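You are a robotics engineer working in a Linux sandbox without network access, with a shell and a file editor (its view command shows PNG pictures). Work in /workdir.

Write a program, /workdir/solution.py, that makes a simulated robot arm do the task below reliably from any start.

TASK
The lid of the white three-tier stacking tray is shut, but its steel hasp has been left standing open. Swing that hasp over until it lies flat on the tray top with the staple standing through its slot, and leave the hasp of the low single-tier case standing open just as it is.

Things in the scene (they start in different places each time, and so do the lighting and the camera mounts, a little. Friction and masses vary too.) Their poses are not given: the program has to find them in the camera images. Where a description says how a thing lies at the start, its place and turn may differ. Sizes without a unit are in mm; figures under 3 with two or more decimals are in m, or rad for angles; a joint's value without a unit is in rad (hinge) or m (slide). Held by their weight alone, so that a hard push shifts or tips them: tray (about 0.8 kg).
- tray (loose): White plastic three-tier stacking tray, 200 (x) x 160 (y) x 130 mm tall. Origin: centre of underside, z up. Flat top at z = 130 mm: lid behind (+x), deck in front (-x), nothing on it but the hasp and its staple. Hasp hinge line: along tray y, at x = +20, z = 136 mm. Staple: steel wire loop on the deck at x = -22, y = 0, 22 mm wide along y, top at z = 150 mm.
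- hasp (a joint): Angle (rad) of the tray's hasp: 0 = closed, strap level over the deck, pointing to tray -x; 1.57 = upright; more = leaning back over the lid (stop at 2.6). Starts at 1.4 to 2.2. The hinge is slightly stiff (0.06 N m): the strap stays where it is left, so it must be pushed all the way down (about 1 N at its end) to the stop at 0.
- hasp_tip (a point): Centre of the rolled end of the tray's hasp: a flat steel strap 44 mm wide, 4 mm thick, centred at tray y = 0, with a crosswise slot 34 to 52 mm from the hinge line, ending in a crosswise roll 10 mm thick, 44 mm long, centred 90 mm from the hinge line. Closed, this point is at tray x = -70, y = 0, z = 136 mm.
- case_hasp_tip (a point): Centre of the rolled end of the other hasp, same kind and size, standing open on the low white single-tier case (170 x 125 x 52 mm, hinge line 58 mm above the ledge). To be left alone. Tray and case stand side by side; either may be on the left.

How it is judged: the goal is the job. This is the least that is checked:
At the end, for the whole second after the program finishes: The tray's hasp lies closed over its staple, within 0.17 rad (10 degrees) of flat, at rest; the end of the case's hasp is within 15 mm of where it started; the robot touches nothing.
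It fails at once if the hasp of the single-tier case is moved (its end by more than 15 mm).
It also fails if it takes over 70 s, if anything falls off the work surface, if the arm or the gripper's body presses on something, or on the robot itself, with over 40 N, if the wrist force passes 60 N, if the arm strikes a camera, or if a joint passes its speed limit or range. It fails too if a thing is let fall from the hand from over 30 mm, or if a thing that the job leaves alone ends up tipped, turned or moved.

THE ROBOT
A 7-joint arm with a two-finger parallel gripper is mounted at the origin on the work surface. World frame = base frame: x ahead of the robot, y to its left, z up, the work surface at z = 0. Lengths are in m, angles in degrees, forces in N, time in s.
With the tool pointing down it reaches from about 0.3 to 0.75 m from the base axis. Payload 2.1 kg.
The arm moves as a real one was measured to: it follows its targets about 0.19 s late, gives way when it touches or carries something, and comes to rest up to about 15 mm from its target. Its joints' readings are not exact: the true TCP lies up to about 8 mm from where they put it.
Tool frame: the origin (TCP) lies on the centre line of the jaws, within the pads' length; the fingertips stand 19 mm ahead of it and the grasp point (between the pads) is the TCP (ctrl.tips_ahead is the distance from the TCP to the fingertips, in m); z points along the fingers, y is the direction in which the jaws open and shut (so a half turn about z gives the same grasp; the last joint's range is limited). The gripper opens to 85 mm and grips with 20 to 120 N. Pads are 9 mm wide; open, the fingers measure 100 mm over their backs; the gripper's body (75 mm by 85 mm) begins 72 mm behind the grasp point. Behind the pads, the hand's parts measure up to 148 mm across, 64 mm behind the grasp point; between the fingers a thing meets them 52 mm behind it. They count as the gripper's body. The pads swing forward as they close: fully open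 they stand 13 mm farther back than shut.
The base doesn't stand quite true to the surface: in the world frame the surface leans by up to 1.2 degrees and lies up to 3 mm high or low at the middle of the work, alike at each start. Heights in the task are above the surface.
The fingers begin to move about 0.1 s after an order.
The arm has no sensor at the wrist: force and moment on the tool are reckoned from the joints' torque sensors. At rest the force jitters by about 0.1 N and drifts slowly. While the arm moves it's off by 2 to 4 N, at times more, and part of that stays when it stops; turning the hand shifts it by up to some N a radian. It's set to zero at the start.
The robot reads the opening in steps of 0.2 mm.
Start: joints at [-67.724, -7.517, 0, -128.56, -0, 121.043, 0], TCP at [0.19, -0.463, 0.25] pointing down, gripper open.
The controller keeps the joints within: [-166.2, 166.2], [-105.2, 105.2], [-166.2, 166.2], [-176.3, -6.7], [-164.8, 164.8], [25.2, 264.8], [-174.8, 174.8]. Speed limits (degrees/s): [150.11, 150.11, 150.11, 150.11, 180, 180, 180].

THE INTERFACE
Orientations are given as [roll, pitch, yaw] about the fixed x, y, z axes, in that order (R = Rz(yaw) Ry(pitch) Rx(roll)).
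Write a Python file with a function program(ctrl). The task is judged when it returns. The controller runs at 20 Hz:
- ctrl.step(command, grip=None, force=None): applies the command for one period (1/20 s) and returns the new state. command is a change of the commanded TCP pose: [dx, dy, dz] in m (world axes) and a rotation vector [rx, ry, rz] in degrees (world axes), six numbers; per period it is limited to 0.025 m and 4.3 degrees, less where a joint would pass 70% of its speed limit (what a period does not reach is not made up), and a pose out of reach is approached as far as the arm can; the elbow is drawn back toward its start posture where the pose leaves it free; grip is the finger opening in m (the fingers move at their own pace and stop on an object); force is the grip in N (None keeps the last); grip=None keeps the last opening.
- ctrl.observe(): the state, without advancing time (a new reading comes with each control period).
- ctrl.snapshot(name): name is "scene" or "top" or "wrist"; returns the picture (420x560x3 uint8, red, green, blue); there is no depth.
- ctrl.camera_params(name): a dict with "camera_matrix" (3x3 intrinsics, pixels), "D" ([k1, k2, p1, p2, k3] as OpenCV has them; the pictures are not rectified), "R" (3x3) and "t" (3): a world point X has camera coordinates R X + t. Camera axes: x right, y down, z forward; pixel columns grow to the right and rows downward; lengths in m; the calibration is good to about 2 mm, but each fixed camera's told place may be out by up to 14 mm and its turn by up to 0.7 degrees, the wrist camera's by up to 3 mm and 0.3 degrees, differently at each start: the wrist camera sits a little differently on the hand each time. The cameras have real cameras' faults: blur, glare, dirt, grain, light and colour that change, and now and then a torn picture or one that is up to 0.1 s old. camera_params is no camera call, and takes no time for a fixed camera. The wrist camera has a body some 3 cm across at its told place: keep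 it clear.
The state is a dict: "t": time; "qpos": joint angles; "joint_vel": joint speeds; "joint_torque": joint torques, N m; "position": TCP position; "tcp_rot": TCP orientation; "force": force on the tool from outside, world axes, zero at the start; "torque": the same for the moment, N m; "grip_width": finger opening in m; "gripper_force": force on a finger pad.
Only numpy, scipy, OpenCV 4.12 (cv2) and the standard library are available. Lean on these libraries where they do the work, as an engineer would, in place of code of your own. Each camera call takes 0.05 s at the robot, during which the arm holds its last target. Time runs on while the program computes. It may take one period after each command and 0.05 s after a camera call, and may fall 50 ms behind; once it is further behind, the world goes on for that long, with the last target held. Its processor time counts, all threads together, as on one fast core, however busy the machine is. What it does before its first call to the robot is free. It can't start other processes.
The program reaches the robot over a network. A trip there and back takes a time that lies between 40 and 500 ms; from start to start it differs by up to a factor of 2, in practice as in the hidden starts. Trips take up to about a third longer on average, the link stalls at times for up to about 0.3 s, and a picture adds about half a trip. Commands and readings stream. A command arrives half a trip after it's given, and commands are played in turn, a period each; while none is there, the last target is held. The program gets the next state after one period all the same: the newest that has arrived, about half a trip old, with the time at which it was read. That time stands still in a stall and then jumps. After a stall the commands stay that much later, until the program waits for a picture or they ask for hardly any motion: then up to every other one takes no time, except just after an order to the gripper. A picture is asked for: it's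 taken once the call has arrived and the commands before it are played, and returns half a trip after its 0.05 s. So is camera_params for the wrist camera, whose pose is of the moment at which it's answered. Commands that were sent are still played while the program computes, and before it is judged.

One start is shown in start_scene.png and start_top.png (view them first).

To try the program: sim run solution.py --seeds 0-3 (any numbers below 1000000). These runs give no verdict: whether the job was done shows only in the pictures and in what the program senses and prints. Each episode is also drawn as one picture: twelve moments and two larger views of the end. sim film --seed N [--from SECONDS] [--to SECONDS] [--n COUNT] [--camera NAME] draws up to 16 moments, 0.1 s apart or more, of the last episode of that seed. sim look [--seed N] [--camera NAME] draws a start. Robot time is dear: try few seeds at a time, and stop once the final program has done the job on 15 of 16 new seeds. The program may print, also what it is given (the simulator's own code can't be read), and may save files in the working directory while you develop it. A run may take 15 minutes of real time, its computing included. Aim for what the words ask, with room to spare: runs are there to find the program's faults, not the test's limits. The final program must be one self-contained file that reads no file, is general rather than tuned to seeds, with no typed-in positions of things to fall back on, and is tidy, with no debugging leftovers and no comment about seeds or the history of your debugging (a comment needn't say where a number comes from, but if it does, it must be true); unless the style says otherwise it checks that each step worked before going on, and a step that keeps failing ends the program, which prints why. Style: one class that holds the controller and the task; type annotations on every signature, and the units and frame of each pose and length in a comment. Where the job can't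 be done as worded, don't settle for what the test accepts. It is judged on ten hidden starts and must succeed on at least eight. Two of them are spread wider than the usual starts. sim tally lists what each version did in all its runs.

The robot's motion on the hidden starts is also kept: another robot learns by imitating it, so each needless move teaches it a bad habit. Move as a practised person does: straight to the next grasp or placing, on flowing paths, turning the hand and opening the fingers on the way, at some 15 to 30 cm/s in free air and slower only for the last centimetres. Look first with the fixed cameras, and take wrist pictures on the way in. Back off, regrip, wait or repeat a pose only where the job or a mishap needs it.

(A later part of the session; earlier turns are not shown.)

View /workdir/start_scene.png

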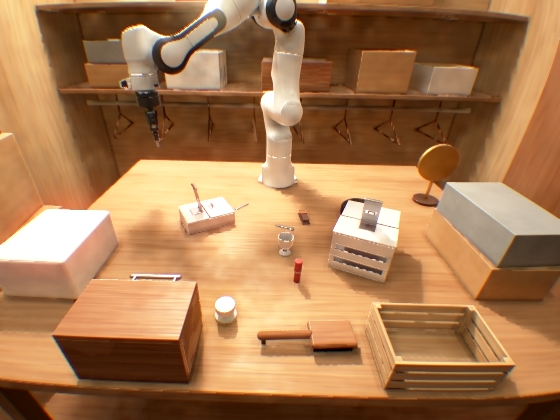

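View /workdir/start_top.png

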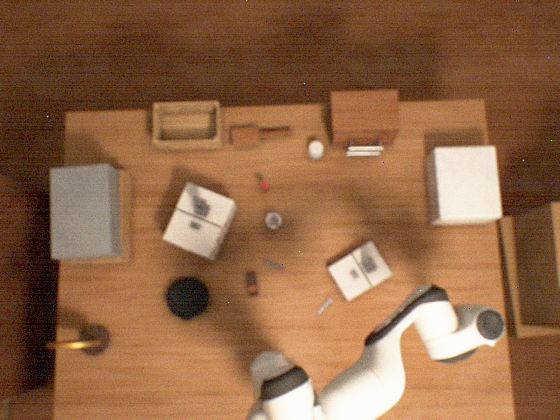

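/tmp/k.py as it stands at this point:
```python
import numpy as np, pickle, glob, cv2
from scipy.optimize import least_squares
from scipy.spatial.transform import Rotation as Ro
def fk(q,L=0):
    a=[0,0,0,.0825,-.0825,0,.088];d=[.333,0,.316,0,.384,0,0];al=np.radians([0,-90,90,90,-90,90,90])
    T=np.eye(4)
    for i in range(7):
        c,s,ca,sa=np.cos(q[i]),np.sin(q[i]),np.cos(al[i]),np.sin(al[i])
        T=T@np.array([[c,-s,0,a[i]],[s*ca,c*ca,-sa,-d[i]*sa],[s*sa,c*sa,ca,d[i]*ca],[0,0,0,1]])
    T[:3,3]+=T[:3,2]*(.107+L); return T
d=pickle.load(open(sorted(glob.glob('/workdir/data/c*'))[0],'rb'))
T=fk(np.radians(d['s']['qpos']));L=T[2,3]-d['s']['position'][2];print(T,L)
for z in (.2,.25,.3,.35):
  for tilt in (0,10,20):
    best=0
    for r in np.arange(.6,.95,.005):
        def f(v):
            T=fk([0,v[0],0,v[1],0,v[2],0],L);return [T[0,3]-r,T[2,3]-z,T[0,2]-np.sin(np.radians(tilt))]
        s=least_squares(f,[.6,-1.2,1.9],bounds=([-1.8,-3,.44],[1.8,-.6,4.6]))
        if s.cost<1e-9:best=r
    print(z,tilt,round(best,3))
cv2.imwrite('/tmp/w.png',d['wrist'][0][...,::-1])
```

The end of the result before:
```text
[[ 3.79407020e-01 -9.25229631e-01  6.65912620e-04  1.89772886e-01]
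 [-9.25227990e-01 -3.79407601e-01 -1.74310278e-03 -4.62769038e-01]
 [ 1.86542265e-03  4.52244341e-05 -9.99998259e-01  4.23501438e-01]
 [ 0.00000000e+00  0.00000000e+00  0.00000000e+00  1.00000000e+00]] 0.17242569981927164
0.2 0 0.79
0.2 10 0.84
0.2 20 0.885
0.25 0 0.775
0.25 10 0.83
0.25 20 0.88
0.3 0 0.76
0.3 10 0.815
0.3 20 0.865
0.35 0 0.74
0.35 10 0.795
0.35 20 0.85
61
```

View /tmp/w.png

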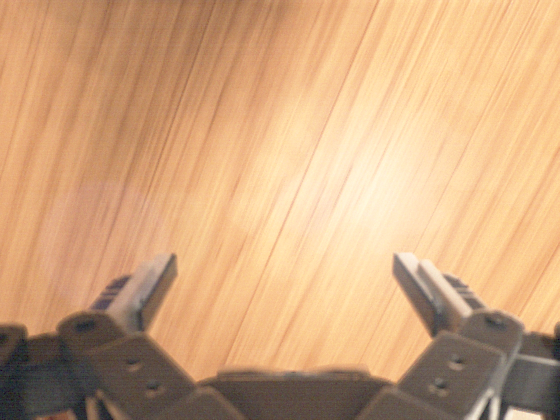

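```bash
cd /workdir; cat > /tmp/co.py <<'E'
import numpy as np, cv2, pickle, glob, time
from scipy import ndimage
def project(cam,P):
    c=P@cam['R'].T+cam['t']; u=c[...,:2]/c[...,2:]
    r=(u**2).sum(-1,keepdims=True); k=cam['D']
    u=u*(1+r*(k[0]+r*(k[1]+r*k[4])))
    K=cam['camera_matrix']; return (u*np.diag(K)[:2]+K[:2,2]).astype(np.float32)
cell=.004
xs=np.arange(.1,.96,cell); ys=np.arange(-.62,.62,cell)
G=np.stack(np.meshgrid(xs,ys,[.13],indexing='ij'),-1)[:,:,0]
yaws=np.radians(np.arange(-88,92,4))
def score(img,cam):
    uv=project(cam,G)
    b=cv2.remap(img[...,2].astype(np.float32),uv,None,cv2.INTER_LINEAR,borderMode=cv2.BORDER_REPLICATE)
    b=cv2.GaussianBlur(b,(0,0),1.2)
    gx,gy=np.gradient(b); m=np.hypot(gx,gy); s=m+2*np.median(m); gx/=s;gy/=s
    out=[]
    for a in yaws:
        ex=np.array([np.cos(a),np.sin(a)]);ey=np.array([-ex[1],ex[0]]);sides=[]
        for n,t,h,l in((ex,ey,.1,.08),(ey,ex,.08,.1)):
            g=gx*n[0]+gy*n[1]
            g=(g*np.abs(g)).astype(np.float32)
            k=np.zeros((51,51),np.float32); 
            p=np.round(25+np.outer(np.linspace(-l,l,60)*.92,t)/cell).astype(int); np.add.at(k,(p[:,0],p[:,1]),1/60)
            g=cv2.filter2D(g,-1,k)
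            for sg in(1,-1):
                o=sg*n*h/cell
                r=cv2.dilate(-sg*g,np.ones((3,3)))
                sides.append(cv2.warpAffine(r,np.array([[1,0,-o[1]],[0,1,-o[0]]]),g.shape[::-1]))
        out.append(np.sqrt(np.maximum(sides,0)).mean(0)**2)
    return np.array(out)
if __name__=='__main__':
    d=pickle.load(open(sorted(glob.glob('/workdir/data/c*'))[0],'rb'));cam=d['top_p']
    L=[]
    for i in list(range(2,26,2))+list(range(26,62)):
        im=cv2.imread(f'/workdir/pics/look_{i}.png');t=time.time()
        S=score(im[...,::-1],cam);t=time.time()-t
        rr=np.hypot(G[...,0],G[...,1]);S=S*((rr>.28)&(rr<.82)&(abs(G[...,1])<.48))
        k,a,b=np.unravel_index(S.argmax(),S.shape);p=G[a,b]
        far=np.linalg.norm(G-p,axis=-1)>.08
        print(i,p.round(3),round(np.hypot(*p[:2]),3),np.degrees(yaws[k]).round(),S.max().round(2),(S*far).max().round(2),round(t,2))
        c,s=np.cos(yaws[k]),np.sin(yaws[k]);C=np.array([[.1,.08,0],[.1,-.08,0],[-.1,-.08,0],[-.1,.08,0]])@np.array([[c,s,0],[-s,c,0],[0,0,1]])+p
        cv2.polylines(im,[project(cam,C).round().astype(int)],True,(0,200,0));L.append(im[130:330,140:430])
    cv2.imwrite('/tmp/T.png',np.vstack([np.hstack(L[i:i+6]) for i in range(0,48,6)]))
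E
python3 /tmp/co.py
```

View /tmp/T.png

```text
2 [ 0.404 -0.244  0.13 ] 0.472 0.0 0.83 0.43 0.36
4 [0.56 0.16 0.13] 0.582 -36.0 0.81 0.47 0.37
6 [ 0.416 -0.26   0.13 ] 0.491 -36.0 0.82 0.41 0.34
8 [0.484 0.316 0.13 ] 0.578 -4.0 0.74 0.43 0.34
10 [ 0.488 -0.28   0.13 ] 0.563 -40.0 0.84 0.48 0.35
12 [0.564 0.216 0.13 ] 0.604 8.0 0.79 0.37 0.35
14 [ 0.452 -0.084  0.13 ] 0.46 24.0 0.66 0.34 0.35
16 [0.648 0.092 0.13 ] 0.654 -60.0 0.78 0.43 0.33
18 [0.348 0.312 0.13 ] 0.467 -32.0 0.72 0.34 0.34
20 [ 0.42  -0.256  0.13 ] 0.492 -32.0 0.84 0.44 0.35
22 [ 0.5  -0.3   0.13] 0.583 -24.0 0.75 0.41 0.34
24 [ 0.488 -0.176  0.13 ] 0.519 24.0 0.83 0.4 0.34
26 [0.6   0.216 0.13 ] 0.638 -60.0 0.82 0.43 0.35
27 [ 0.452 -0.344  0.13 ] 0.568 -36.0 0.82 0.39 0.36
28 [0.472 0.216 0.13 ] 0.519 0.0 0.82 0.36 0.34
29 [ 0.54  -0.276  0.13 ] 0.606 -36.0 0.7 0.39 0.34
30 [ 0.468 -0.132  0.13 ] 0.486 -28.0 0.86 0.39 0.36
31 [ 0.408 -0.284  0.13 ] 0.497 -12.0 0.73 0.38 0.36
32 [0.62 0.24 0.13] 0.665 -52.0 0.83 0.38 0.36
33 [ 0.512 -0.136  0.13 ] 0.53 36.0 0.82 0.46 0.34
34 [0.584 0.34  0.13 ] 0.676 -28.0 0.82 0.53 0.34
35 [ 0.344 -0.304  0.13 ] 0.459 -28.0 0.83 0.38 0.36
36 [0.688 0.028 0.13 ] 0.689 -40.0 0.8 0.39 0.35
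37 [0.396 0.22  0.13 ] 0.453 28.0 0.85 0.35 0.35
38 [ 0.476 -0.14   0.13 ] 0.496 -20.0 0.84 0.44 0.35
39 [0.556 0.208 0.13 ] 0.594 -64.0 0.83 0.43 0.35
40 [0.488 0.336 0.13 ] 0.592 -20.0 0.86 0.42 0.35
41 [0.496 0.188 0.13 ] 0.53 -4.0 0.84 0.43 0.35
42 [ 0.428 -0.308  0.13 ] 0.527 0.0 0.72 0.33 0.35
43 [ 0.648 -0.2    0.13 ] 0.678 -28.0 0.82 0.5 0.36
44 [ 0.608 -0.252  0.13 ] 0.658 -12.0 0.81 0.4 0.36
45 [0.556 0.276 0.13 ] 0.621 4.0 0.81 0.41 0.35
46 [ 0.444 -0.352  0.13 ] 0.567 20.0 0.8 0.39 0.35
47 [0.528 0.156 0.13 ] 0.551 -32.0 0.85 0.4 0.35
48 [ 0.32 -0.32  0.13] 0.453 4.0 0.74 0.42 0.36
49 [0.576 0.152 0.13 ] 0.596 8.0 0.82 0.59 0.38
50 [ 0.432 -0.124  0.13 ] 0.449 -32.0 0.78 0.44 0.35
51 [ 0.436 -0.24   0.13 ] 0.498 -56.0 0.85 0.44 0.35
52 [0.588 0.244 0.13 ] 0.637 36.0 0.86 0.43 0.36
53 [0.56  0.212 0.13 ] 0.599 12.0 0.82 0.37 0.36
54 [0.448 0.172 0.13 ] 0.48 28.0 0.84 0.38 0.35
55 [0.58  0.192 0.13 ] 0.611 32.0 0.83 0.4 0.34
56 [0.556 0.116 0.13 ] 0.568 16.0 0.73 0.35 0.34
57 [0.524 0.188 0.13 ] 0.557 8.0 0.85 0.4 0.36
58 [0.484 0.3   0.13 ] 0.569 -44.0 0.85 0.49 0.36
59 [0.492 0.188 0.13 ] 0.527 28.0 0.85 0.37 0.35
60 [0.404 0.308 0.13 ] 0.508 36.0 0.83 0.47 0.34
61 [0.532 0.344 0.13 ] 0.634 56.0 0.8 0.37 0.35
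```

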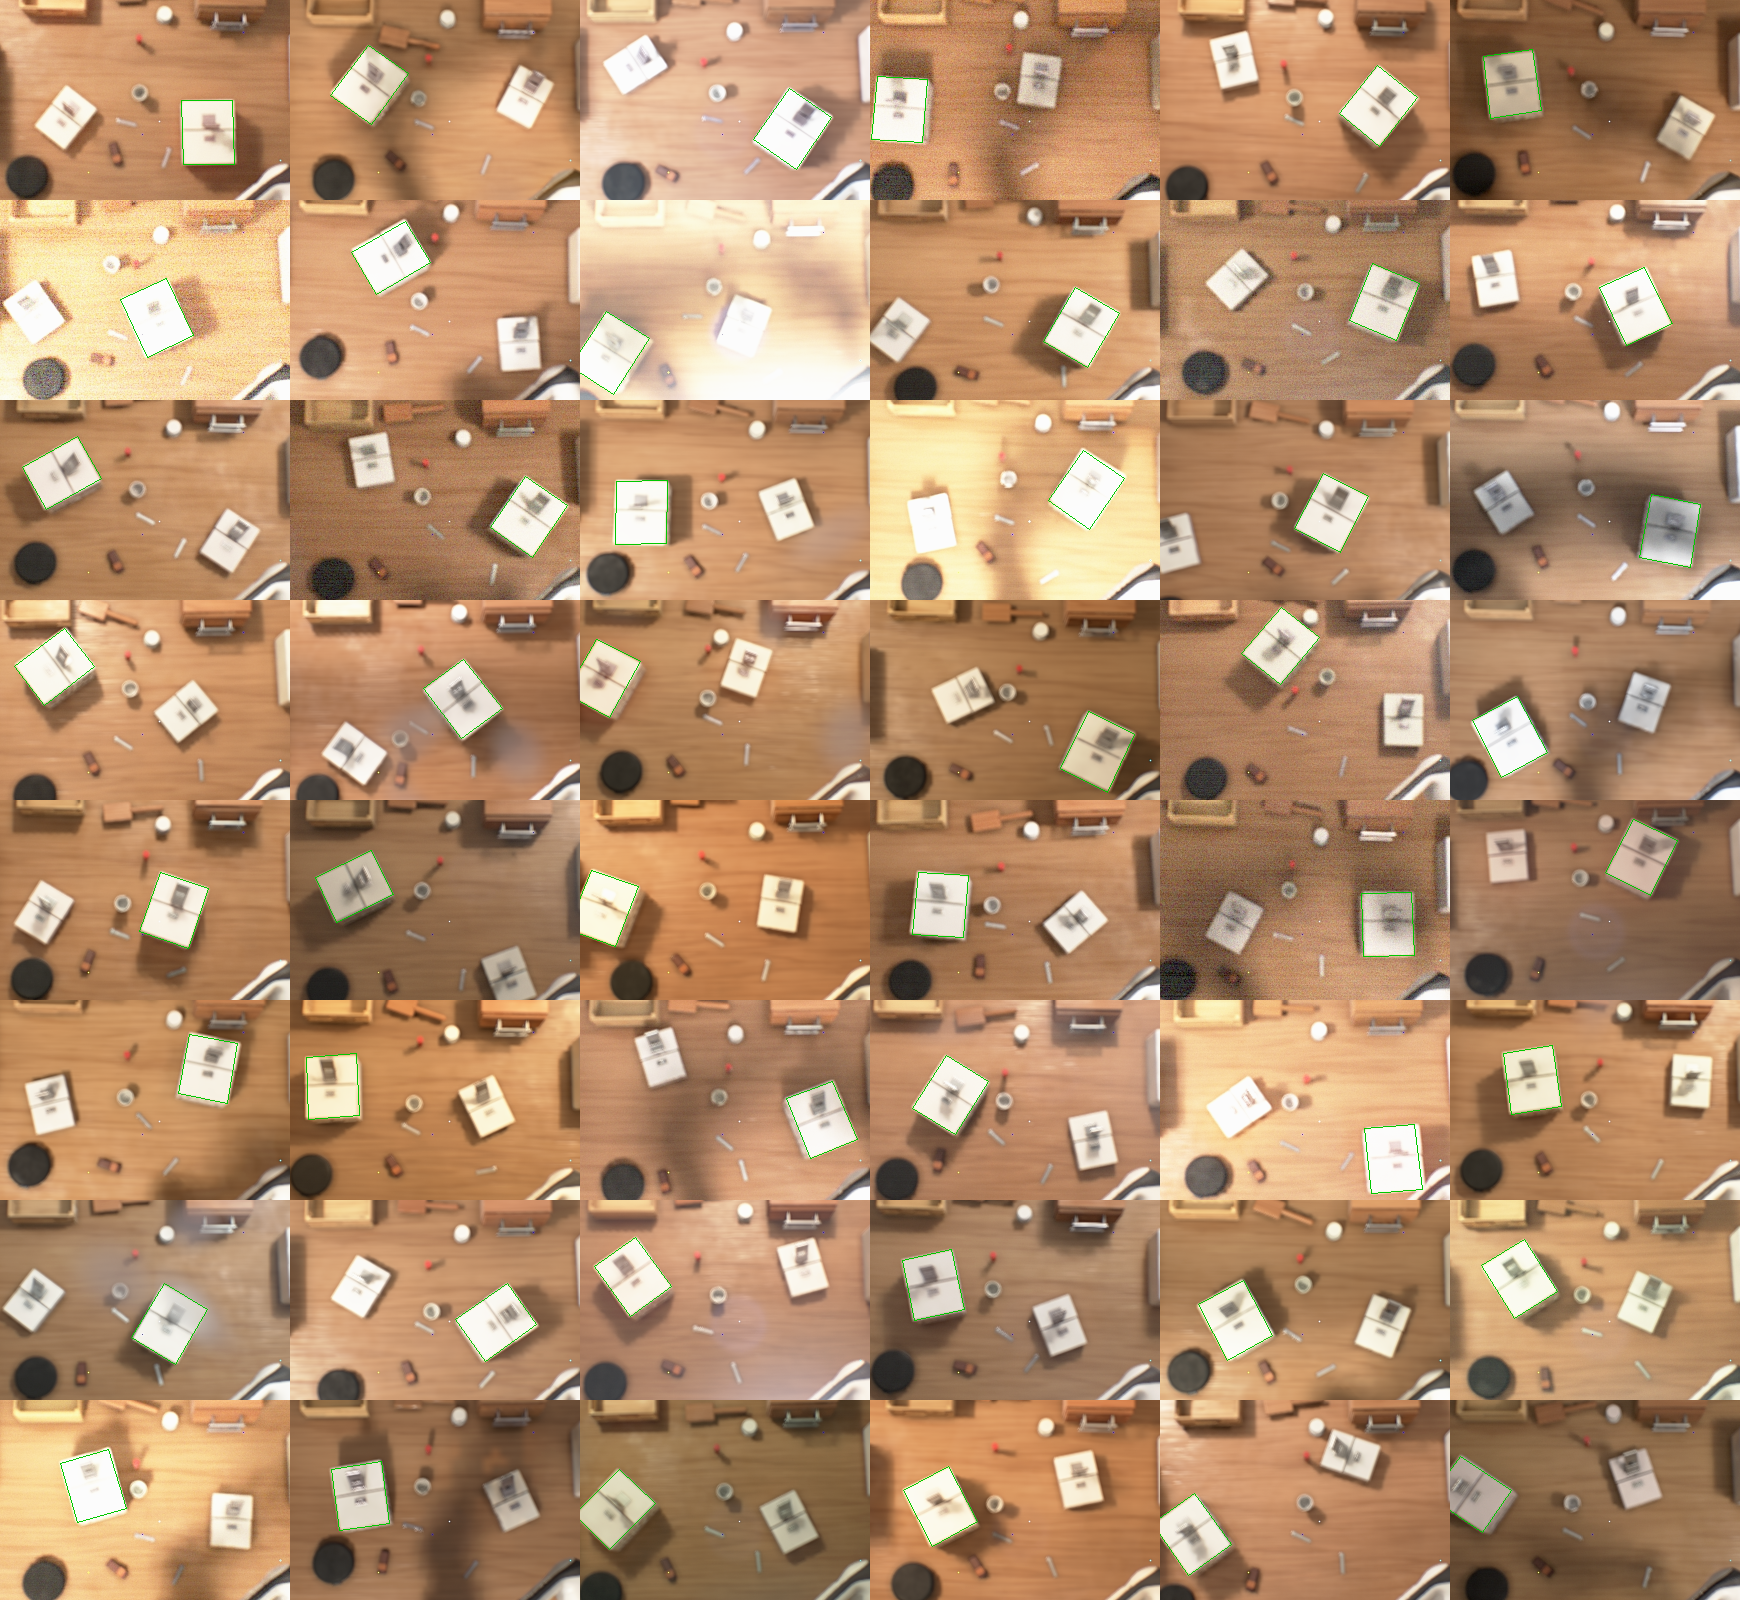

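```bash
cd /workdir; (sed '/^if __name__/,$d' /tmp/co.py; cat <<'E'
from scipy.spatial.transform import Rotation as Ro
def program(ctrl):
    d={'top':ctrl.snapshot('top'),'top_p':ctrl.camera_params('top')}
    S=score(d['top'],d['top_p']);rr=np.hypot(G[...,0],G[...,1]);S=S*((rr>.28)&(rr<.82)&(abs(G[...,1])<.48))
    k,a,b=np.unravel_index(S.argmax(),S.shape);p=G[a,b];yaw=yaws[k];d['coarse']=(p,yaw)
    s=ctrl.observe();st={'p':s['position'].copy(),'R':Ro.from_euler('xyz',s['tcp_rot'],degrees=True)};log=[]
    def go(P,R):
        s=ctrl.step(np.r_[P-st['p'],(R*st['R'].inv()).as_rotvec(degrees=True)],grip=st.get('g'));st['p']=P;st['R']=R
        log.append(np.r_[s['t'],P,s['position'],s['force'],(Ro.from_euler('xyz',s['tcp_rot'],degrees=True)*R.inv()).as_rotvec(degrees=True),s['grip_width']])
    def line(P,R,T):
        p0,R0=st['p'],st['R'];n=int(T*20)
        for i in range(1,n+1):
            u=.5-.5*np.cos(np.pi*i/n);go(p0+u*(P-p0),Ro.from_rotvec(u*(R*R0.inv()).as_rotvec())*R0)
    Rz=Ro.from_euler('z',yaw);R=Rz*Ro.from_euler('x',np.pi);W=lambda x,z:p+Rz.apply([x,0,z-.13])
    line(W(-.02,.33),R,1+np.linalg.norm(p-st['p'])/.3)
    d['w']=[]
    for i in range(2):
        d['w'].append((ctrl.snapshot('wrist'),ctrl.camera_params('wrist'),ctrl.observe()))
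    st['g']=0.
    line(W(.09,.29),R,1.5)
    for u in np.linspace(0,1,50):
        a=(.5+.5*np.cos(np.pi*u))*np.pi*.9+.1*np.pi*0;go(W(.09-.072*(np.cos(a)-np.cos(.9*np.pi)),.29+.072*(np.sin(a)-np.sin(.9*np.pi))),R)
    for i in range(20):go(st['p'],R)
    d['w'].append((ctrl.snapshot('wrist'),ctrl.camera_params('wrist'),ctrl.observe()))
    d['log']=np.array(log)
    pickle.dump(d,open("/workdir/data/v%d.pkl"%int(time.time()*1000),"wb"))
E
) > view.py; sim run view.py --seeds 3,5,9,11; python3 -c "import matplotlib" ; cat > /tmp/v.py <<'E'
import pickle,glob,cv2,numpy as np
np.set_printoptions(precision=1,suppress=True,linewidth=200)
D=[pickle.load(open(f,'rb')) for f in sorted(glob.glob('/workdir/data/v*'))]
cv2.imwrite('/tmp/w.png',np.vstack([np.hstack([w[0] for w in d['w']]) for d in D])[...,::-1])
for d in D:
    print(d['coarse'])
    for w in d['w']:
        c=w[1];print(w[2]['t'],-c['R'].T@c['t']*1000,w[2]['position']*1000)
    for l in d['log'][::5]:print(round(l[0],2),l[1:4]*1000,(l[4:7]-l[1:4])*1000,l[7:10],l[10:13],round(l[13],3))
E
python3 /tmp/v.py
```

View /tmp/w.png

```text
seed 3: ran (12.66 s, 0.42 s of it while the program computed)
  peaks (forces smoothed over 0.04 s; joint_speed as a share of its limit): {'wrist_N': 0.7, 'joint_speed': 0.15}
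seed 5: ran (13.67 s, 0.42 s of it while the program computed)
  peaks (forces smoothed over 0.04 s; joint_speed as a share of its limit): {'wrist_N': 0.6, 'joint_speed': 0.17}
seed 9: ran (12.84 s, 0.42 s of it while the program computed)
  peaks (forces smoothed over 0.04 s; joint_speed as a share of its limit): {'wrist_N': 0.58, 'joint_speed': 0.18}
seed 11: ran (13.98 s, 0.42 s of it while the program computed)
  peaks (forces smoothed over 0.04 s; joint_speed as a share of its limit): {'wrist_N': 1.67, 'joint_speed': 0.3}
seed 3 drawn, picture: /workdir/pics/film_6_3.png
seed 5 drawn, picture: /workdir/pics/film_6_5.png
seed 9 drawn, picture: /workdir/pics/film_6_9.png
seed 11 drawn, picture: /workdir/pics/film_6_11.png
4 run
(array([ 0.4, -0.2,  0.1]), np.float64(0.0))
3.9667 [ 306.5 -239.2  477.7] [ 372.7 -241.2  325.5]
5.025 [ 306.5 -239.2  477.7] [ 372.6 -241.2  325.5]
11.1667 [ 279.5 -236.5  420.7] [ 343.8 -232.2  267.8]
0.89 [ 190.1 -462.7  251.2] [-0.3 -0.3 -0.1] [-0.1 -0.   0. ] [-0.  -0.  -0.1] 0.085
1.13 [ 199.1 -451.3  255.2] [ -9.3 -11.8  -4.1] [-0. -0. -0.] [-0.  -0.  -3.5] 0.085
1.41 [ 219.7 -425.1  264.3] [-29.7 -38.  -13.2] [-0.  -0.  -0.2] [ -0.   -0.  -11.3] 0.085
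1.66 [ 248.8 -387.9  277.2] [-53.3 -72.8 -26.1] [-1.5 -0.1 -1.5] [ -0.1   0.  -21.2] 0.085
1.88 [ 282.4 -345.2  292. ] [ -70.4 -106.3  -36.9] [-0.9 -1.5 -2.5] [ -0.5  -0.1 -29.1] 0.085
2.16 [ 315.4 -303.1  306.7] [ -73.1 -114.6  -38.8] [-0.8 -1.4 -0.8] [ -0.7   0.2 -31.1] 0.085
2.4 [ 343.1 -267.7  319. ] [ -68.7 -109.1  -35.7] [-0.4 -2.  -1.8] [ -0.9   0.3 -30. ] 0.085
2.65 [ 361.5 -244.2  327.1] [-52.8 -87.6 -28.1] [-1.4 -1.1 -1.9] [ -1.    0.1 -24.3] 0.085
2.89 [ 368. -236.  330.] [-30.8 -55.9 -19.1] [-0.3 -0.5 -1.2] [ -1.2   0.  -15.7] 0.085
5.26 [ 375.4 -236.   327.3] [-2.7 -5.2 -1.8] [-1.9 -0.6 -1.4] [-1.4 -0.2 -0.6] 0.085
5.5 [ 395.5 -236.   320. ] [-22.8  -5.2   5.5] [-1.9 -0.6 -1.4] [-1.4 -0.2 -0.6] 0.085
5.76 [ 423. -236.  310.] [-49.8  -4.4  15.6] [-1.3 -0.7 -1. ] [-1.3 -0.2 -0.5] 0.049
5.99 [ 450.5 -236.   300. ] [-70.2  -0.7  24.1] [-1.8 -0.1 -1.1] [-1.1 -0.1  0.3] 0.014
6.24 [ 470.6 -236.   292.7] [-69.9   2.1  24.3] [-2.  -0.5  0.5] [-0.4  0.   0.6] 0.0
6.52 [ 478. -236.  290.] [-45.7   3.6  14.8] [-1.5 -0.  -1. ] [ 0.3 -0.2  0.5] 0.0
6.78 [ 476.9 -236.   293.1] [-19.1   5.    1.9] [-1.2 -0.7 -0.7] [ 0.9 -0.2  0.5] 0.0
7.01 [ 471.2 -236.   305. ] [ -0.3   5.  -14.8] [-1.8 -0.9 -0.9] [ 1.  -0.1  0.5] 0.0
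7.28 [ 457.2 -236.   321.7] [ 18.3   4.9 -32. ] [-1.5 -1.  -1.2] [ 1.  -0.1  0.5] 0.0
7.5 [ 432.9 -236.   335.8] [ 44.9   2.4 -42. ] [-1.2 -0.9 -2.2] [ 0.8 -0.6  0.4] 0.0
7.77 [ 401.5 -236.   339.3] [ 72.9  -0.7 -33.7] [-0.8 -0.3 -2.6] [ 0.6 -0.9 -0. ] 0.0
7.98 [ 371.3 -236.   328.8] [90.1 -2.  -5.7] [-1.   0.2 -1.7] [ 0.5 -0.8 -0.7] 0.0
8.24 [ 350.3 -236.   308.7] [86.3 -4.5 29.8] [-0.5 -0.5 -1.3] [ 0.4 -0.8 -0.9] 0.0
8.52 [ 340.3 -236.   287.7] [60.6 -4.1 48.2] [-0.5 -0.1 -2. ] [ 0.5 -0.4 -0.9] 0.0
8.76 [ 337.7 -236.   272.9] [32.8 -0.2 48.7] [-1.2  0.4 -1. ] [ 1.2  0.6 -0.9] 0.0
8.95 [ 337.5 -236.   267.8] [18.8  1.1 37.2] [-0.3  0.2 -1. ] [ 1.2  0.6 -0.9] 0.0
9.21 [ 337.5 -236.   267.8] [ 9.6  2.4 15.1] [-2.  -0.6 -1. ] [ 1.2  0.6 -0.8] 0.0
9.52 [ 337.5 -236.   267.8] [6.5 3.8 1.1] [-1.2 -0.3 -0.7] [ 1.1  0.6 -0.8] 0.0
9.78 [ 337.5 -236.   267.8] [ 6.3  4.  -0. ] [-0.9 -0.4 -0.5] [ 1.1  0.6 -0.8] 0.0
10.02 [ 337.5 -236.   267.8] [ 6.3  3.9 -0. ] [-0.9 -0.3 -0.6] [ 1.1  0.6 -0.8] 0.0
(array([ 0.5, -0.1,  0.1]), np.float64(0.3490658503988659))
4.3917 [ 380.6 -102.1  478.7] [445.  -80.2 327.3]
5.3167 [ 380.6 -102.1  478.7] [445.  -80.1 327.3]
11.3417 [ 357.8 -112.8  420.6] [416.6 -87.1 267.6]
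0.88 [ 190.1 -462.7  251.1] [-0.2 -0.3 -0.1] [-0.2 -0.1  0. ] [-0.  -0.  -0.1] 0.085
1.11 [ 198.  -450.6  253.6] [ -8.2 -12.5  -2.6] [-0.1 -0.2 -0. ] [-0.  -0.  -2.8] 0.085
1.35 [ 216.6 -422.2  259.5] [-26.6 -40.8  -8.4] [-0.3 -0.1  0. ] [-0.  -0.  -9.3] 0.085
1.62 [ 244.2 -380.1  268.1] [-45.8 -79.1 -16.8] [-1.1 -1.  -2. ] [ -0.1   0.  -17.2] 0.085
1.81 [ 278.2 -328.1  278.8] [ -66.2 -119.6  -25.7] [-0.9 -1.3 -1.4] [ -0.3   0.1 -25.5] 0.085
2.12 [ 315.5 -271.   290.5] [ -70.1 -131.8  -27.7] [-0.2 -0.1 -1.4] [ -0.7   0.4 -27.7] 0.085
2.36 [ 352.9 -213.8  302.3] [ -75.  -140.6  -28.5] [-2.   0.2 -0.7] [ -0.8   0.3 -30.2] 0.085
2.61 [ 386.9 -161.8  313. ] [ -71.5 -134.3  -26.8] [-0.3  0.3 -1.5] [ -0.9   0.2 -29.5] 0.085
2.87 [ 414.5 -119.7  321.6] [ -63.4 -118.1  -24.2] [ 0.3  1.9 -1. ] [ -1.   -0.2 -26.3] 0.085
3.12 [433.  -91.3 327.4] [-49.9 -89.8 -22.3] [-0.   1.3 -1.1] [ -1.2  -0.5 -20.6] 0.085
3.38 [441.  -79.2 329.9] [-31.5 -53.9 -12.2] [-1.5  1.2 -1.4] [ -1.6  -1.  -12.8] 0.085
5.52 [445.7 -77.2 328.3] [-0.7 -2.9 -1. ] [-1.5  3.  -0.9] [-0.7 -1.1 -0.9] 0.085
5.73 [462.5 -71.1 321.8] [-17.5  -9.    5.5] [-1.5  3.  -0.9] [-0.7 -1.1 -0.9] 0.085
5.99 [487.5 -62.  312.1] [-41.9 -17.   15.2] [-2.2  3.1 -1.1] [-0.5 -1.2 -0.7] 0.061
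6.25 [513.9 -52.4 301.9] [-61.3 -20.3  22.6] [-1.   1.  -1.3] [ 0.1 -0.8  0.1] 0.022
6.51 [534.7 -44.8 293.8] [-64.  -17.9  23.4] [-0.9  2.4 -0.4] [ 0.6 -0.3  0.4] 0.0
6.77 [544.3 -41.3 290.1] [-47.  -11.4  16.1] [-1.8  1.4 -1.4] [ 0.7 -0.1  0.4] 0.0
7.0 [544.  -41.4 291.8] [-24.4  -2.9   5.1] [-2.9  1.6 -0.7] [0.8 0.1 0.5] 0.0
7.26 [539.7 -43.  302. ] [ -3.9   4.1 -11.8] [-1.6  2.4 -2.1] [0.9 0.3 0.5] 0.0
7.5 [528.4 -47.1 318.3] [ 12.2   8.6 -29.1] [-1.7  1.6 -1.4] [1.  0.3 0.5] 0.0
7.78 [507.5 -54.7 333.6] [ 36.7  14.8 -39.5] [-1.4  2.  -0.9] [ 1.  -0.3  0.4] 0.0
8.02 [478.8 -65.2 339.7] [ 62.9  21.4 -34.3] [-1.2  0.9 -2.4] [ 0.8 -0.7 -0. ] 0.0
8.27 [449.5 -75.8 331.9] [79.1 25.  -6.5] [-1.1  1.6 -1.1] [ 0.5 -0.6 -0.7] 0.0
8.51 [427.7 -83.8 313.1] [79.  21.7 25.4] [-1.6  2.2 -0.4] [ 0.2 -0.6 -0.9] 0.0
8.75 [416.4 -87.9 291.6] [60.4 14.6 45.1] [-0.5  1.3 -0.3] [ 0.2 -0.1 -0.9] 0.0
8.99 [412.9 -89.1 275.2] [32.8  8.5 48.3] [-0.5  1.9 -1.7] [ 0.5  1.  -1. ] 0.0
9.24 [412.6 -89.3 268. ] [15.4  4.3 33.6] [-1.4  1.5 -0.8] [ 0.7  1.  -1. ] 0.0
9.52 [412.6 -89.3 267.8] [ 7.1  2.8 11.4] [-0.8  1.  -1.1] [ 0.8  1.  -1. ] 0.0
9.76 [412.6 -89.3 267.8] [4.5 2.7 1.5] [-2.2  1.7 -0.2] [ 0.8  1.  -1. ] 0.0
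10.02 [412.6 -89.3 267.8] [ 4.1  2.4 -0.2] [-1.6  1.9 -0.4] [ 0.8  1.  -1. ] 0.0
10.28 [412.6 -89.3 267.8] [ 4.   2.1 -0.2] [-1.6  1.8 -0.2] [ 0.7  1.  -1. ] 0.0
(array([ 0.4, -0.3,  0.1]), np.float64(-0.6283185307179586))
4.35 [ 330.8 -209.6  477.8] [ 386.6 -249.4  326.6]
5.6833 [ 330.8 -209.6  477.8] [ 386.6 -249.4  326.6]
12.1417 [ 309.1 -193.9  421.3] [ 361.3 -228.8  267.7]
1.04 [ 190.2 -462.7  251.2] [-0.3 -0.3 -0.1] [-0.  -0.  -0.1] [-0. -0. -0.] 0.085
1.29 [ 200.  -451.7  255.2] [-10.1 -11.4  -4.1] [-0.1 -0.1 -0.1] [-0.  -0.  -1.6] 0.085
1.53 [ 222.3 -426.5  264.3] [-32.5 -36.6 -13.2] [-0.1 -0.1 -0.1] [-0.  -0.  -5.3] 0.085
1.78 [ 254.1 -390.6  277.2] [-62.6 -71.8 -26.1] [-1.  -0.4 -0.1] [ -0.    0.  -10.3] 0.085
2.02 [ 290.6 -349.5  292. ] [ -84.5 -106.8  -38.8] [-0.5 -0.4 -0.7] [ -0.3  -0.  -14.4] 0.085
2.27 [ 326.5 -308.9  306.7] [ -93.8 -124.8  -44.3] [ 0.5 -0.7 -0.1] [ -0.7   0.2 -16.3] 0.085
2.56 [ 356.7 -274.8  319. ] [ -84.8 -115.3  -39.5] [-0.9 -1.4 -0.9] [ -0.8   0.3 -15.2] 0.085
2.8 [ 376.8 -252.2  327.1] [-68.4 -95.8 -32.4] [-0.1 -1.3  0.7] [ -0.9   0.1 -12.6] 0.085
2.98 [ 383.8 -244.2  330. ] [-50.5 -72.3 -26.1] [ 0.9 -1.1  0.2] [-1.1  0.  -9.4] 0.085
5.98 [ 389.8 -248.6  327.3] [-3.2 -0.8 -0.7] [-0.7 -2.3 -0.1] [-1.4 -0.4  0.5] 0.085
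6.18 [ 406.1 -260.4  320. ] [-19.5  11.    6.6] [-0.7 -2.3 -0.1] [-1.4 -0.4  0.5] 0.085
6.46 [ 428.3 -276.6  310. ] [-41.8  27.1  16.7] [-0.6 -1.9 -0.3] [-1.4 -0.4  0.5] 0.073
6.74 [ 450.6 -292.7  300. ] [-60.7  42.   26. ] [-0.5 -2.   0.5] [-1.  -0.5  0.6] 0.031
6.96 [ 466.9 -304.6  292.7] [-66.   48.5  28.6] [-0.3  0.4  0.2] [-0.  -0.4  0.6] 0.0
7.24 [ 472.8 -308.9  290. ] [-47.5  36.4  20.1] [-1.  -1.5  0.3] [ 0.5 -0.5  0.5] 0.0
7.48 [ 471.9 -308.3  293.1] [-26.   21.2   6.8] [-0.5 -0.3  0.2] [ 0.7 -0.4  0.5] 0.0
7.74 [ 467.3 -304.9  305. ] [ -4.    5.7 -13.3] [-0.7 -1.3  0. ] [ 1.  -0.2  0.5] 0.0
7.94 [ 456.  -296.7  321.7] [ 13.4  -6.6 -32.7] [-0.8 -1.1 -0.2] [ 1.1 -0.2  0.5] 0.0
8.15 [ 436.4 -282.4  335.8] [ 35.2 -21.9 -45.4] [-0.8 -0.1  0.2] [ 0.9 -0.4  0.6] 0.0
8.43 [ 410.9 -263.9  339.3] [ 63.7 -41.9 -41.4] [ 0.5 -1.1 -0.5] [ 0.5 -1.   0.6] 0.0
8.75 [ 386.5 -246.2  328.8] [ 78.7 -53.5 -10.2] [-0.4 -1.3 -0.2] [ 0.3 -0.8  0.6] 0.0
8.99 [ 369.5 -233.8  308.7] [ 79.5 -55.2  26.7] [ 0.3 -1.4  0.3] [-0.  -0.6  0.7] 0.0
9.23 [ 361.4 -228.   287.7] [ 63.2 -44.8  51.4] [ 0.3 -1.7  0.8] [-0.3 -0.2  0.7] 0.0
9.46 [ 359.3 -226.4  272.9] [ 38.3 -28.4  58. ] [-0.3 -1.1  0.2] [0.1 0.9 0.7] 0.0
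9.72 [ 359.2 -226.3  267.8] [ 16.  -13.7  42.7] [ 0.3 -0.4  0.4] [0.1 1.4 0.8] 0.0
9.99 [ 359.2 -226.3  267.8] [ 5.6 -6.7 18.8] [ 0.3 -1.2 -0.6] [0.1 1.3 0.8] 0.0
10.24 [ 359.2 -226.3  267.8] [ 2.4 -4.4  4.7] [ 0.3 -0.9 -0.3] [0.1 1.3 0.8] 0.0
10.48 [ 359.2 -226.3  267.8] [ 1.4 -3.4 -0.1] [ 0.4 -0.5  0. ] [0.2 1.2 0.8] 0.0
10.74 [ 359.2 -226.3  267.8] [ 1.7 -3.2 -0.1] [ 0.4 -0.7  0.3] [0.3 1.1 0.7] 0.0
(array([0.3, 0.3, 0.1]), np.float64(-0.5585053606381855))
5.6333 [246.3 379.9 481.3] [300.9 348.  327.9]
6.525 [246.1 380.1 481.4] [300.8 348.2 328. ]
12.4917 [222.5 398.8 424.3] [276.6 366.4 270.8]
0.89 [ 189.9 -462.7  251.1] [-0.1 -0.4 -0. ] [ 0.  -0.2  0. ] [ 0. -0. -0.] 0.085
1.12 [ 191.7 -449.9  252.3] [ -1.8 -13.1  -1.3] [-0.  -0.2  0. ] [-0.  -0.  -0.6] 0.085
1.39 [ 195.9 -419.5  255.3] [ -6.  -43.5  -4.2] [-0.3 -0.2  0. ] [-0.  -0.  -1.9] 0.085
1.58 [ 202.4 -372.8  259.8] [-10.5 -89.   -9. ] [-0.7 -1.2  0.8] [ 0.   0.  -3.7] 0.085
1.84 [ 210.9 -311.8  265.7] [ -13.1 -131.9  -15.5] [-0.5 -0.7 -0.1] [ 0.1  0.3 -4.9] 0.085
2.14 [ 221.  -239.4  272.8] [ -14.9 -160.8  -17.4] [ 0.9 -0.8  0.9] [-0.2  0.5 -5.5] 0.085
2.33 [ 232.2 -158.7  280.6] [ -18.8 -201.1  -20.8] [ 0.1 -1.4 -0.6] [ 0.1  0.7 -7.2] 0.085
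2.64 [244.1 -73.5 288.9] [ -15.7 -196.8  -18.1] [ 0.3 -1.3  0.2] [ 0.6  1.1 -7.1] 0.085
2.83 [256.   12.5 297.2] [ -18.6 -220.1  -18.9] [-0.1 -0.7  0.3] [ 0.7  1.4 -8.3] 0.085
3.14 [267.6  95.5 305.3] [ -15.9 -195.3  -14.9] [ 0.7 -0.9  0.9] [ 0.2  1.3 -7.5] 0.085
3.38 [278.1 171.6 312.6] [ -16.3 -190.1  -15.9] [0.7 0.2 0.8] [-0.6  0.4 -7.5] 0.085
3.63 [287.3 237.5 319. ] [ -18.3 -171.   -17.6] [ 0.4  0.3 -0.1] [-1.  -1.  -6.7] 0.085
3.72 [294.6 290.2 324.1] [ -24.9 -197.5  -19.4] [-0.1  0.  -0. ] [-1.1 -1.2 -7.9] 0.085
4.12 [299.8 327.4 327.7] [ -20.2 -128.5   -9.8] [0.2 1.3 1.7] [-1.  -1.5 -4.9] 0.085
4.38 [302.6 347.3 329.7] [ -16.3 -108.4   -9.9] [ 1.1 -2.8  0.7] [ 0.2 -0.5 -4.3] 0.085
6.6 [304.1 350.  329.6] [-3.3 -1.8 -1.6] [ 0.8 -1.2  0.7] [0.2 0.9 0.3] 0.085
6.88 [315.  343.1 324.9] [-14.2   5.    3.1] [ 0.8 -1.1  0.6] [0.2 0.9 0.3] 0.085
7.12 [335.3 330.5 316.2] [-33.9  16.8  12.5] [ 0.3 -0.6  0.3] [0.1 0.8 0.3] 0.068
7.38 [359.4 315.4 305.8] [-49.7  27.   22.8] [ 0.5 -0.5  0.8] [0.2 0.5 0.3] 0.03
7.62 [380.9 302.  296.6] [-52.6  29.9  26. ] [ 0.8 -0.5  0.6] [ 0.2  0.5 -0.4] 0.0
7.86 [394.  293.7 291. ] [-42.7  24.2  21.1] [ 1.   0.6 -0.5] [ 0.2  0.6 -1.1] 0.0
8.12 [396.3 292.3 290.2] [-22.   10.2   9.9] [ 1.5 -1.   1.8] [ 0.2  0.7 -1.2] 0.0
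8.38 [394.1 293.7 296.9] [-5.2 -1.9 -5.8] [ 0.1 -0.8  0.2] [ 0.2  0.8 -1.2] 0.0
8.62 [386.8 298.3 311.4] [  5.8  -8.8 -22.9] [ 0.1 -0.  -0.4] [ 0.2  0.9 -1.1] 0.0
8.85 [371.5 307.8 328.1] [ 21.4 -15.3 -36.5] [ 0.5 -0.5  0.1] [ 0.5  0.6 -0.7] 0.0
9.12 [347.8 322.6 338.9] [ 45.5 -21.9 -37.9] [ 0.4 -1.6  0.2] [1.1 0.1 0.1] 0.0
9.37 [320.6 339.6 336.7] [ 62.9 -30.6 -21.2] [ 1.  -0.3  0.4] [1.  0.1 0.5] 0.0
9.62 [297.6 354.  321.4] [ 65.6 -31.6   9.3] [ 1.2 -0.4  1. ] [ 0.8 -0.1  0.6] 0.0
9.86 [283.6 362.7 299.9] [ 56.5 -23.2  37.8] [ 0.3 -0.5  2.2] [ 0.7 -0.3  0.7] 0.0
10.12 [278.2 366.1 280.8] [ 33.8 -12.9  47. ] [ 1.6 -0.1  1.2] [-0.3  0.3  0.8] 0.0
10.38 [277.2 366.7 269.6] [15.5 -4.7 37.7] [0.6 0.9 0.1] [-0.8  0.6  0.8] 0.0
10.62 [277.2 366.7 267.8] [ 5.7 -1.6 19.6] [ 0.6 -0.6  0.2] [-0.8  0.4  0.8] 0.0
10.86 [277.2 366.7 267.8] [ 2.  -1.6  7.3] [ 1.2 -0.9  0.6] [-0.6  0.5  0.6] 0.0
11.12 [277.2 366.7 267.8] [ 1.2 -1.7  2.2] [ 1.1 -1.2  0.7] [-0.4  0.8  0.5] 0.0
11.37 [277.2 366.7 267.8] [ 0.4 -1.   2.6] [ 1.6 -1.1  0.7] [-0.2  1.   0.4] 0.0
Traceback (most recent call last):
  File "<string>", line 1, in <module>
    import matplotlib
ModuleNotFoundError: No module named 'matplotlib'
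```

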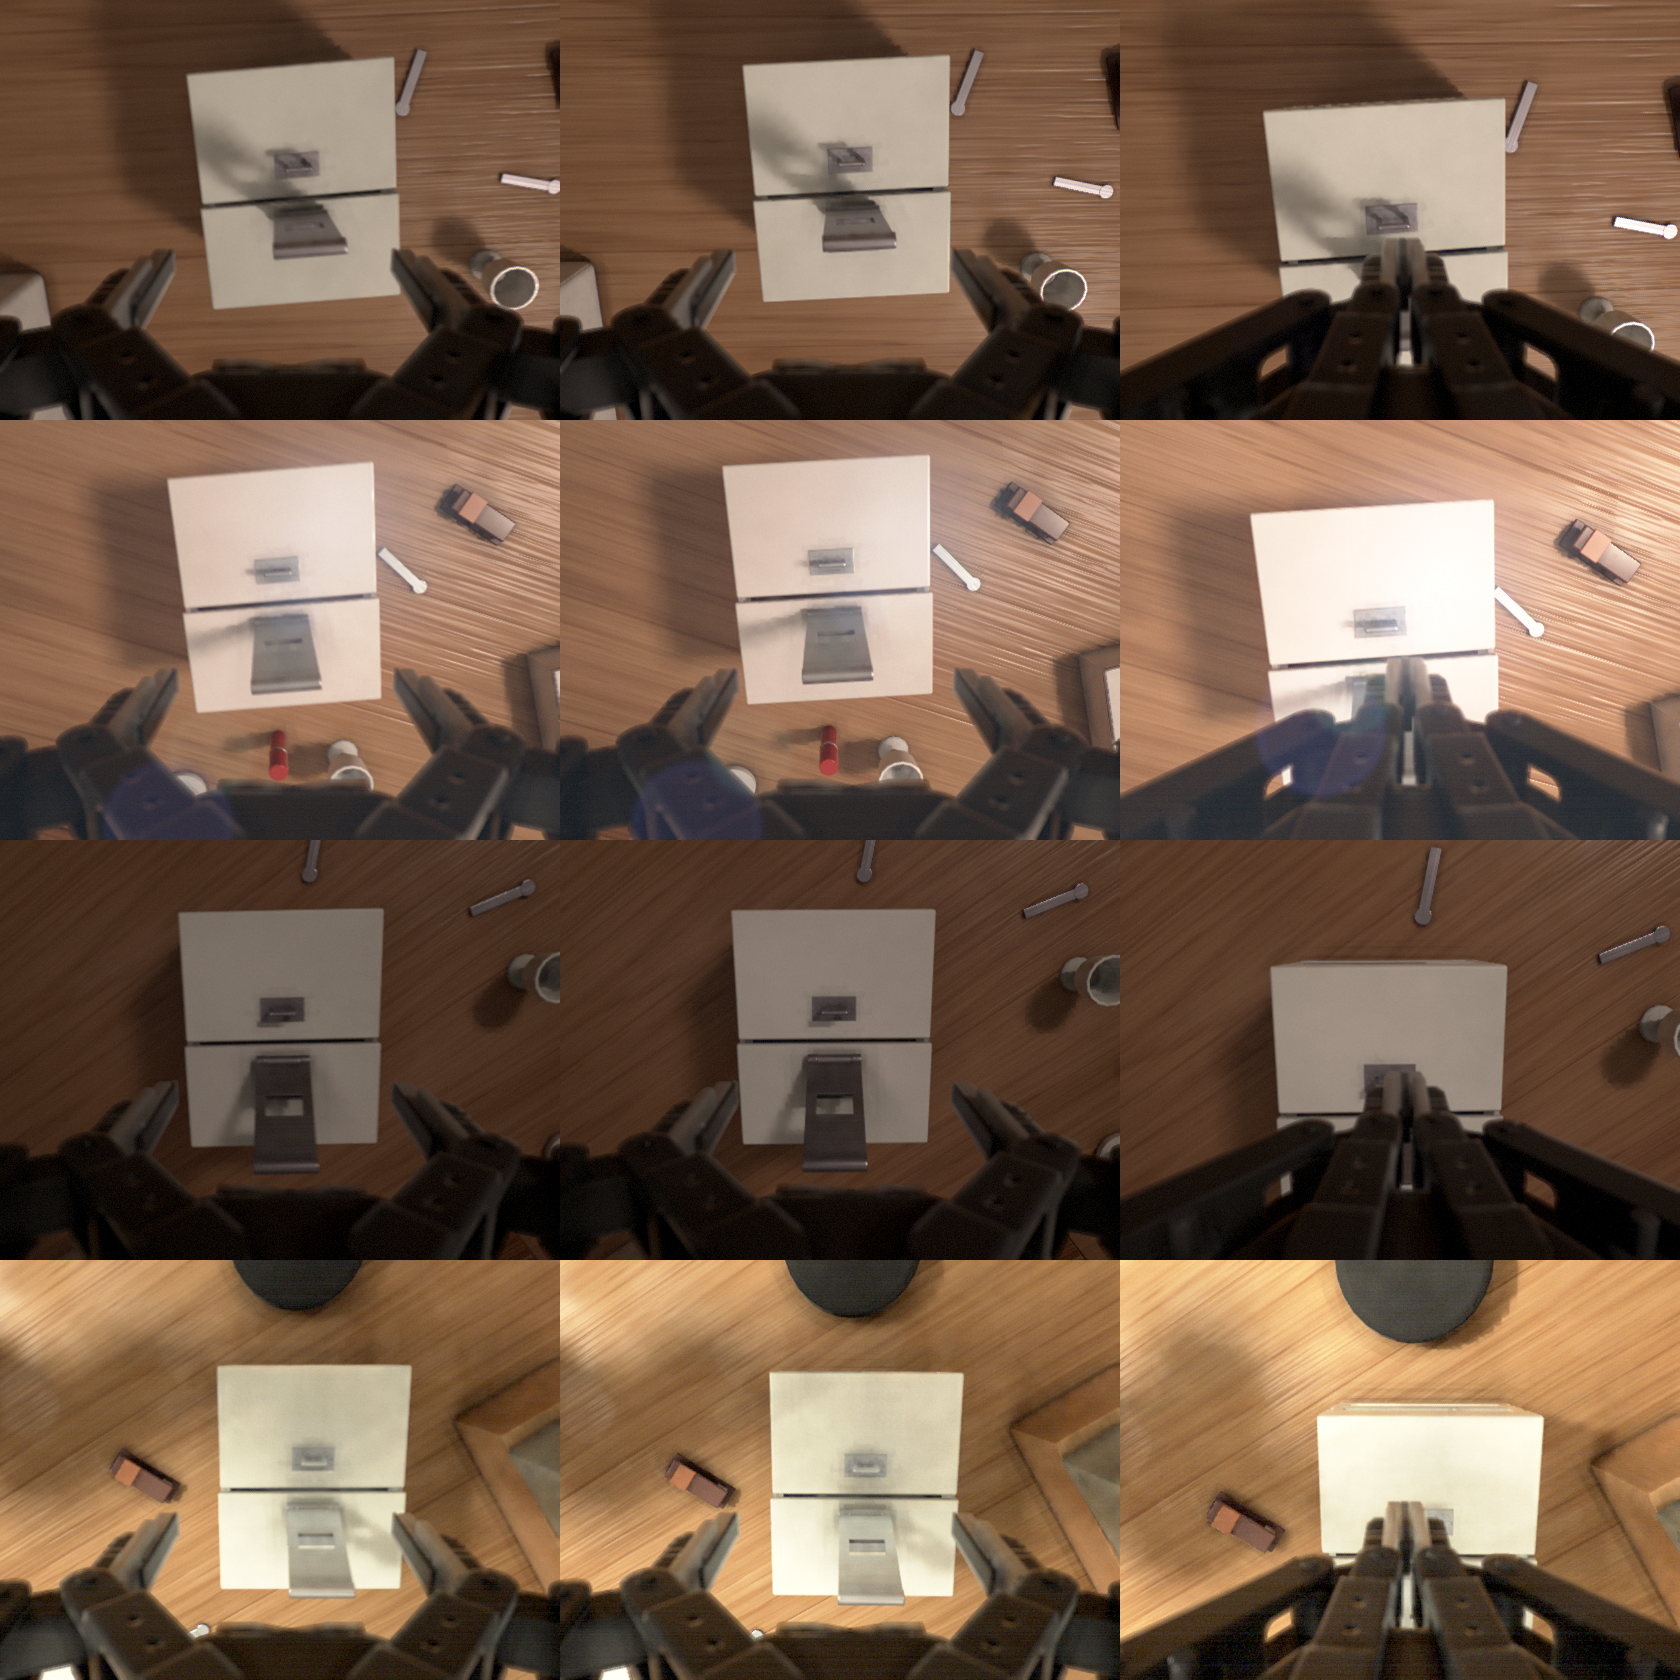

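```bash
cd /workdir; cat > /tmp/l.py <<'E'
import pickle,glob,cv2,numpy as np
from scipy.spatial.transform import Rotation as Ro
from scipy.optimize import least_squares
from scipy.signal import lfilter
np.set_printoptions(precision=3,suppress=True,linewidth=200)
for f in sorted(glob.glob('/workdir/data/v*')):
    d=pickle.load(open(f,'rb'))
    for w in d['w'][1:]:
        c=w[1];R=Ro.from_euler('xyz',w[2]['tcp_rot'],degrees=True)
        print(R.inv().apply(-c['R'].T@c['t']-w[2]['position'])*1000,Ro.from_matrix(c['R']@R.as_matrix()).as_rotvec(degrees=True))
    L=d['log'][-100:];tt=np.arange(0,6,.005);tc=np.arange(100)*.05
    C=np.stack([np.interp(tt,tc,L[:,1+k]) for k in range(3)],1)
    def r(v):
        a=np.exp(-.005/v[0]);Y=lfilter([1-a],[1,-a],C-C[0],axis=0)+C[0]
        return (np.stack([np.interp(L[:,0]-L[0,0]-v[1],tt,Y[:,k]) for k in range(3)],1)-L[:,4:7]).ravel()*1000
    s=least_squares(r,[.15,.3]);print('tau,delay',s.x,s.fun.std())
E
python3 /tmp/l.py
```

View /workdir/pics/film_6_9.png

```text
[ -65.695    2.336 -152.4  ] [ 10.82  -10.688  89.5  ]
[ -65.695    2.334 -152.396] [ 10.819 -10.689  89.5  ]
tau,delay [0.119 0.581] 3.8159699929576574
[ -65.697    2.336 -152.399] [ 10.819 -10.688  89.501]
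[ -65.696    2.336 -152.4  ] [ 10.819 -10.688  89.5  ]
tau,delay [0.098 0.568] 3.406665943513718
[ -65.696    2.334 -152.397] [ 10.819 -10.688  89.5  ]
[ -65.697    2.328 -152.401] [ 10.819 -10.689  89.501]
tau,delay [0.113 0.766] 3.1321863321214782
[ -65.695    2.332 -152.4  ] [ 10.819 -10.688  89.5  ]
[ -65.694    2.335 -152.4  ] [ 10.819 -10.688  89.5  ]
tau,delay [0.126 0.485] 3.2409523956886486
```

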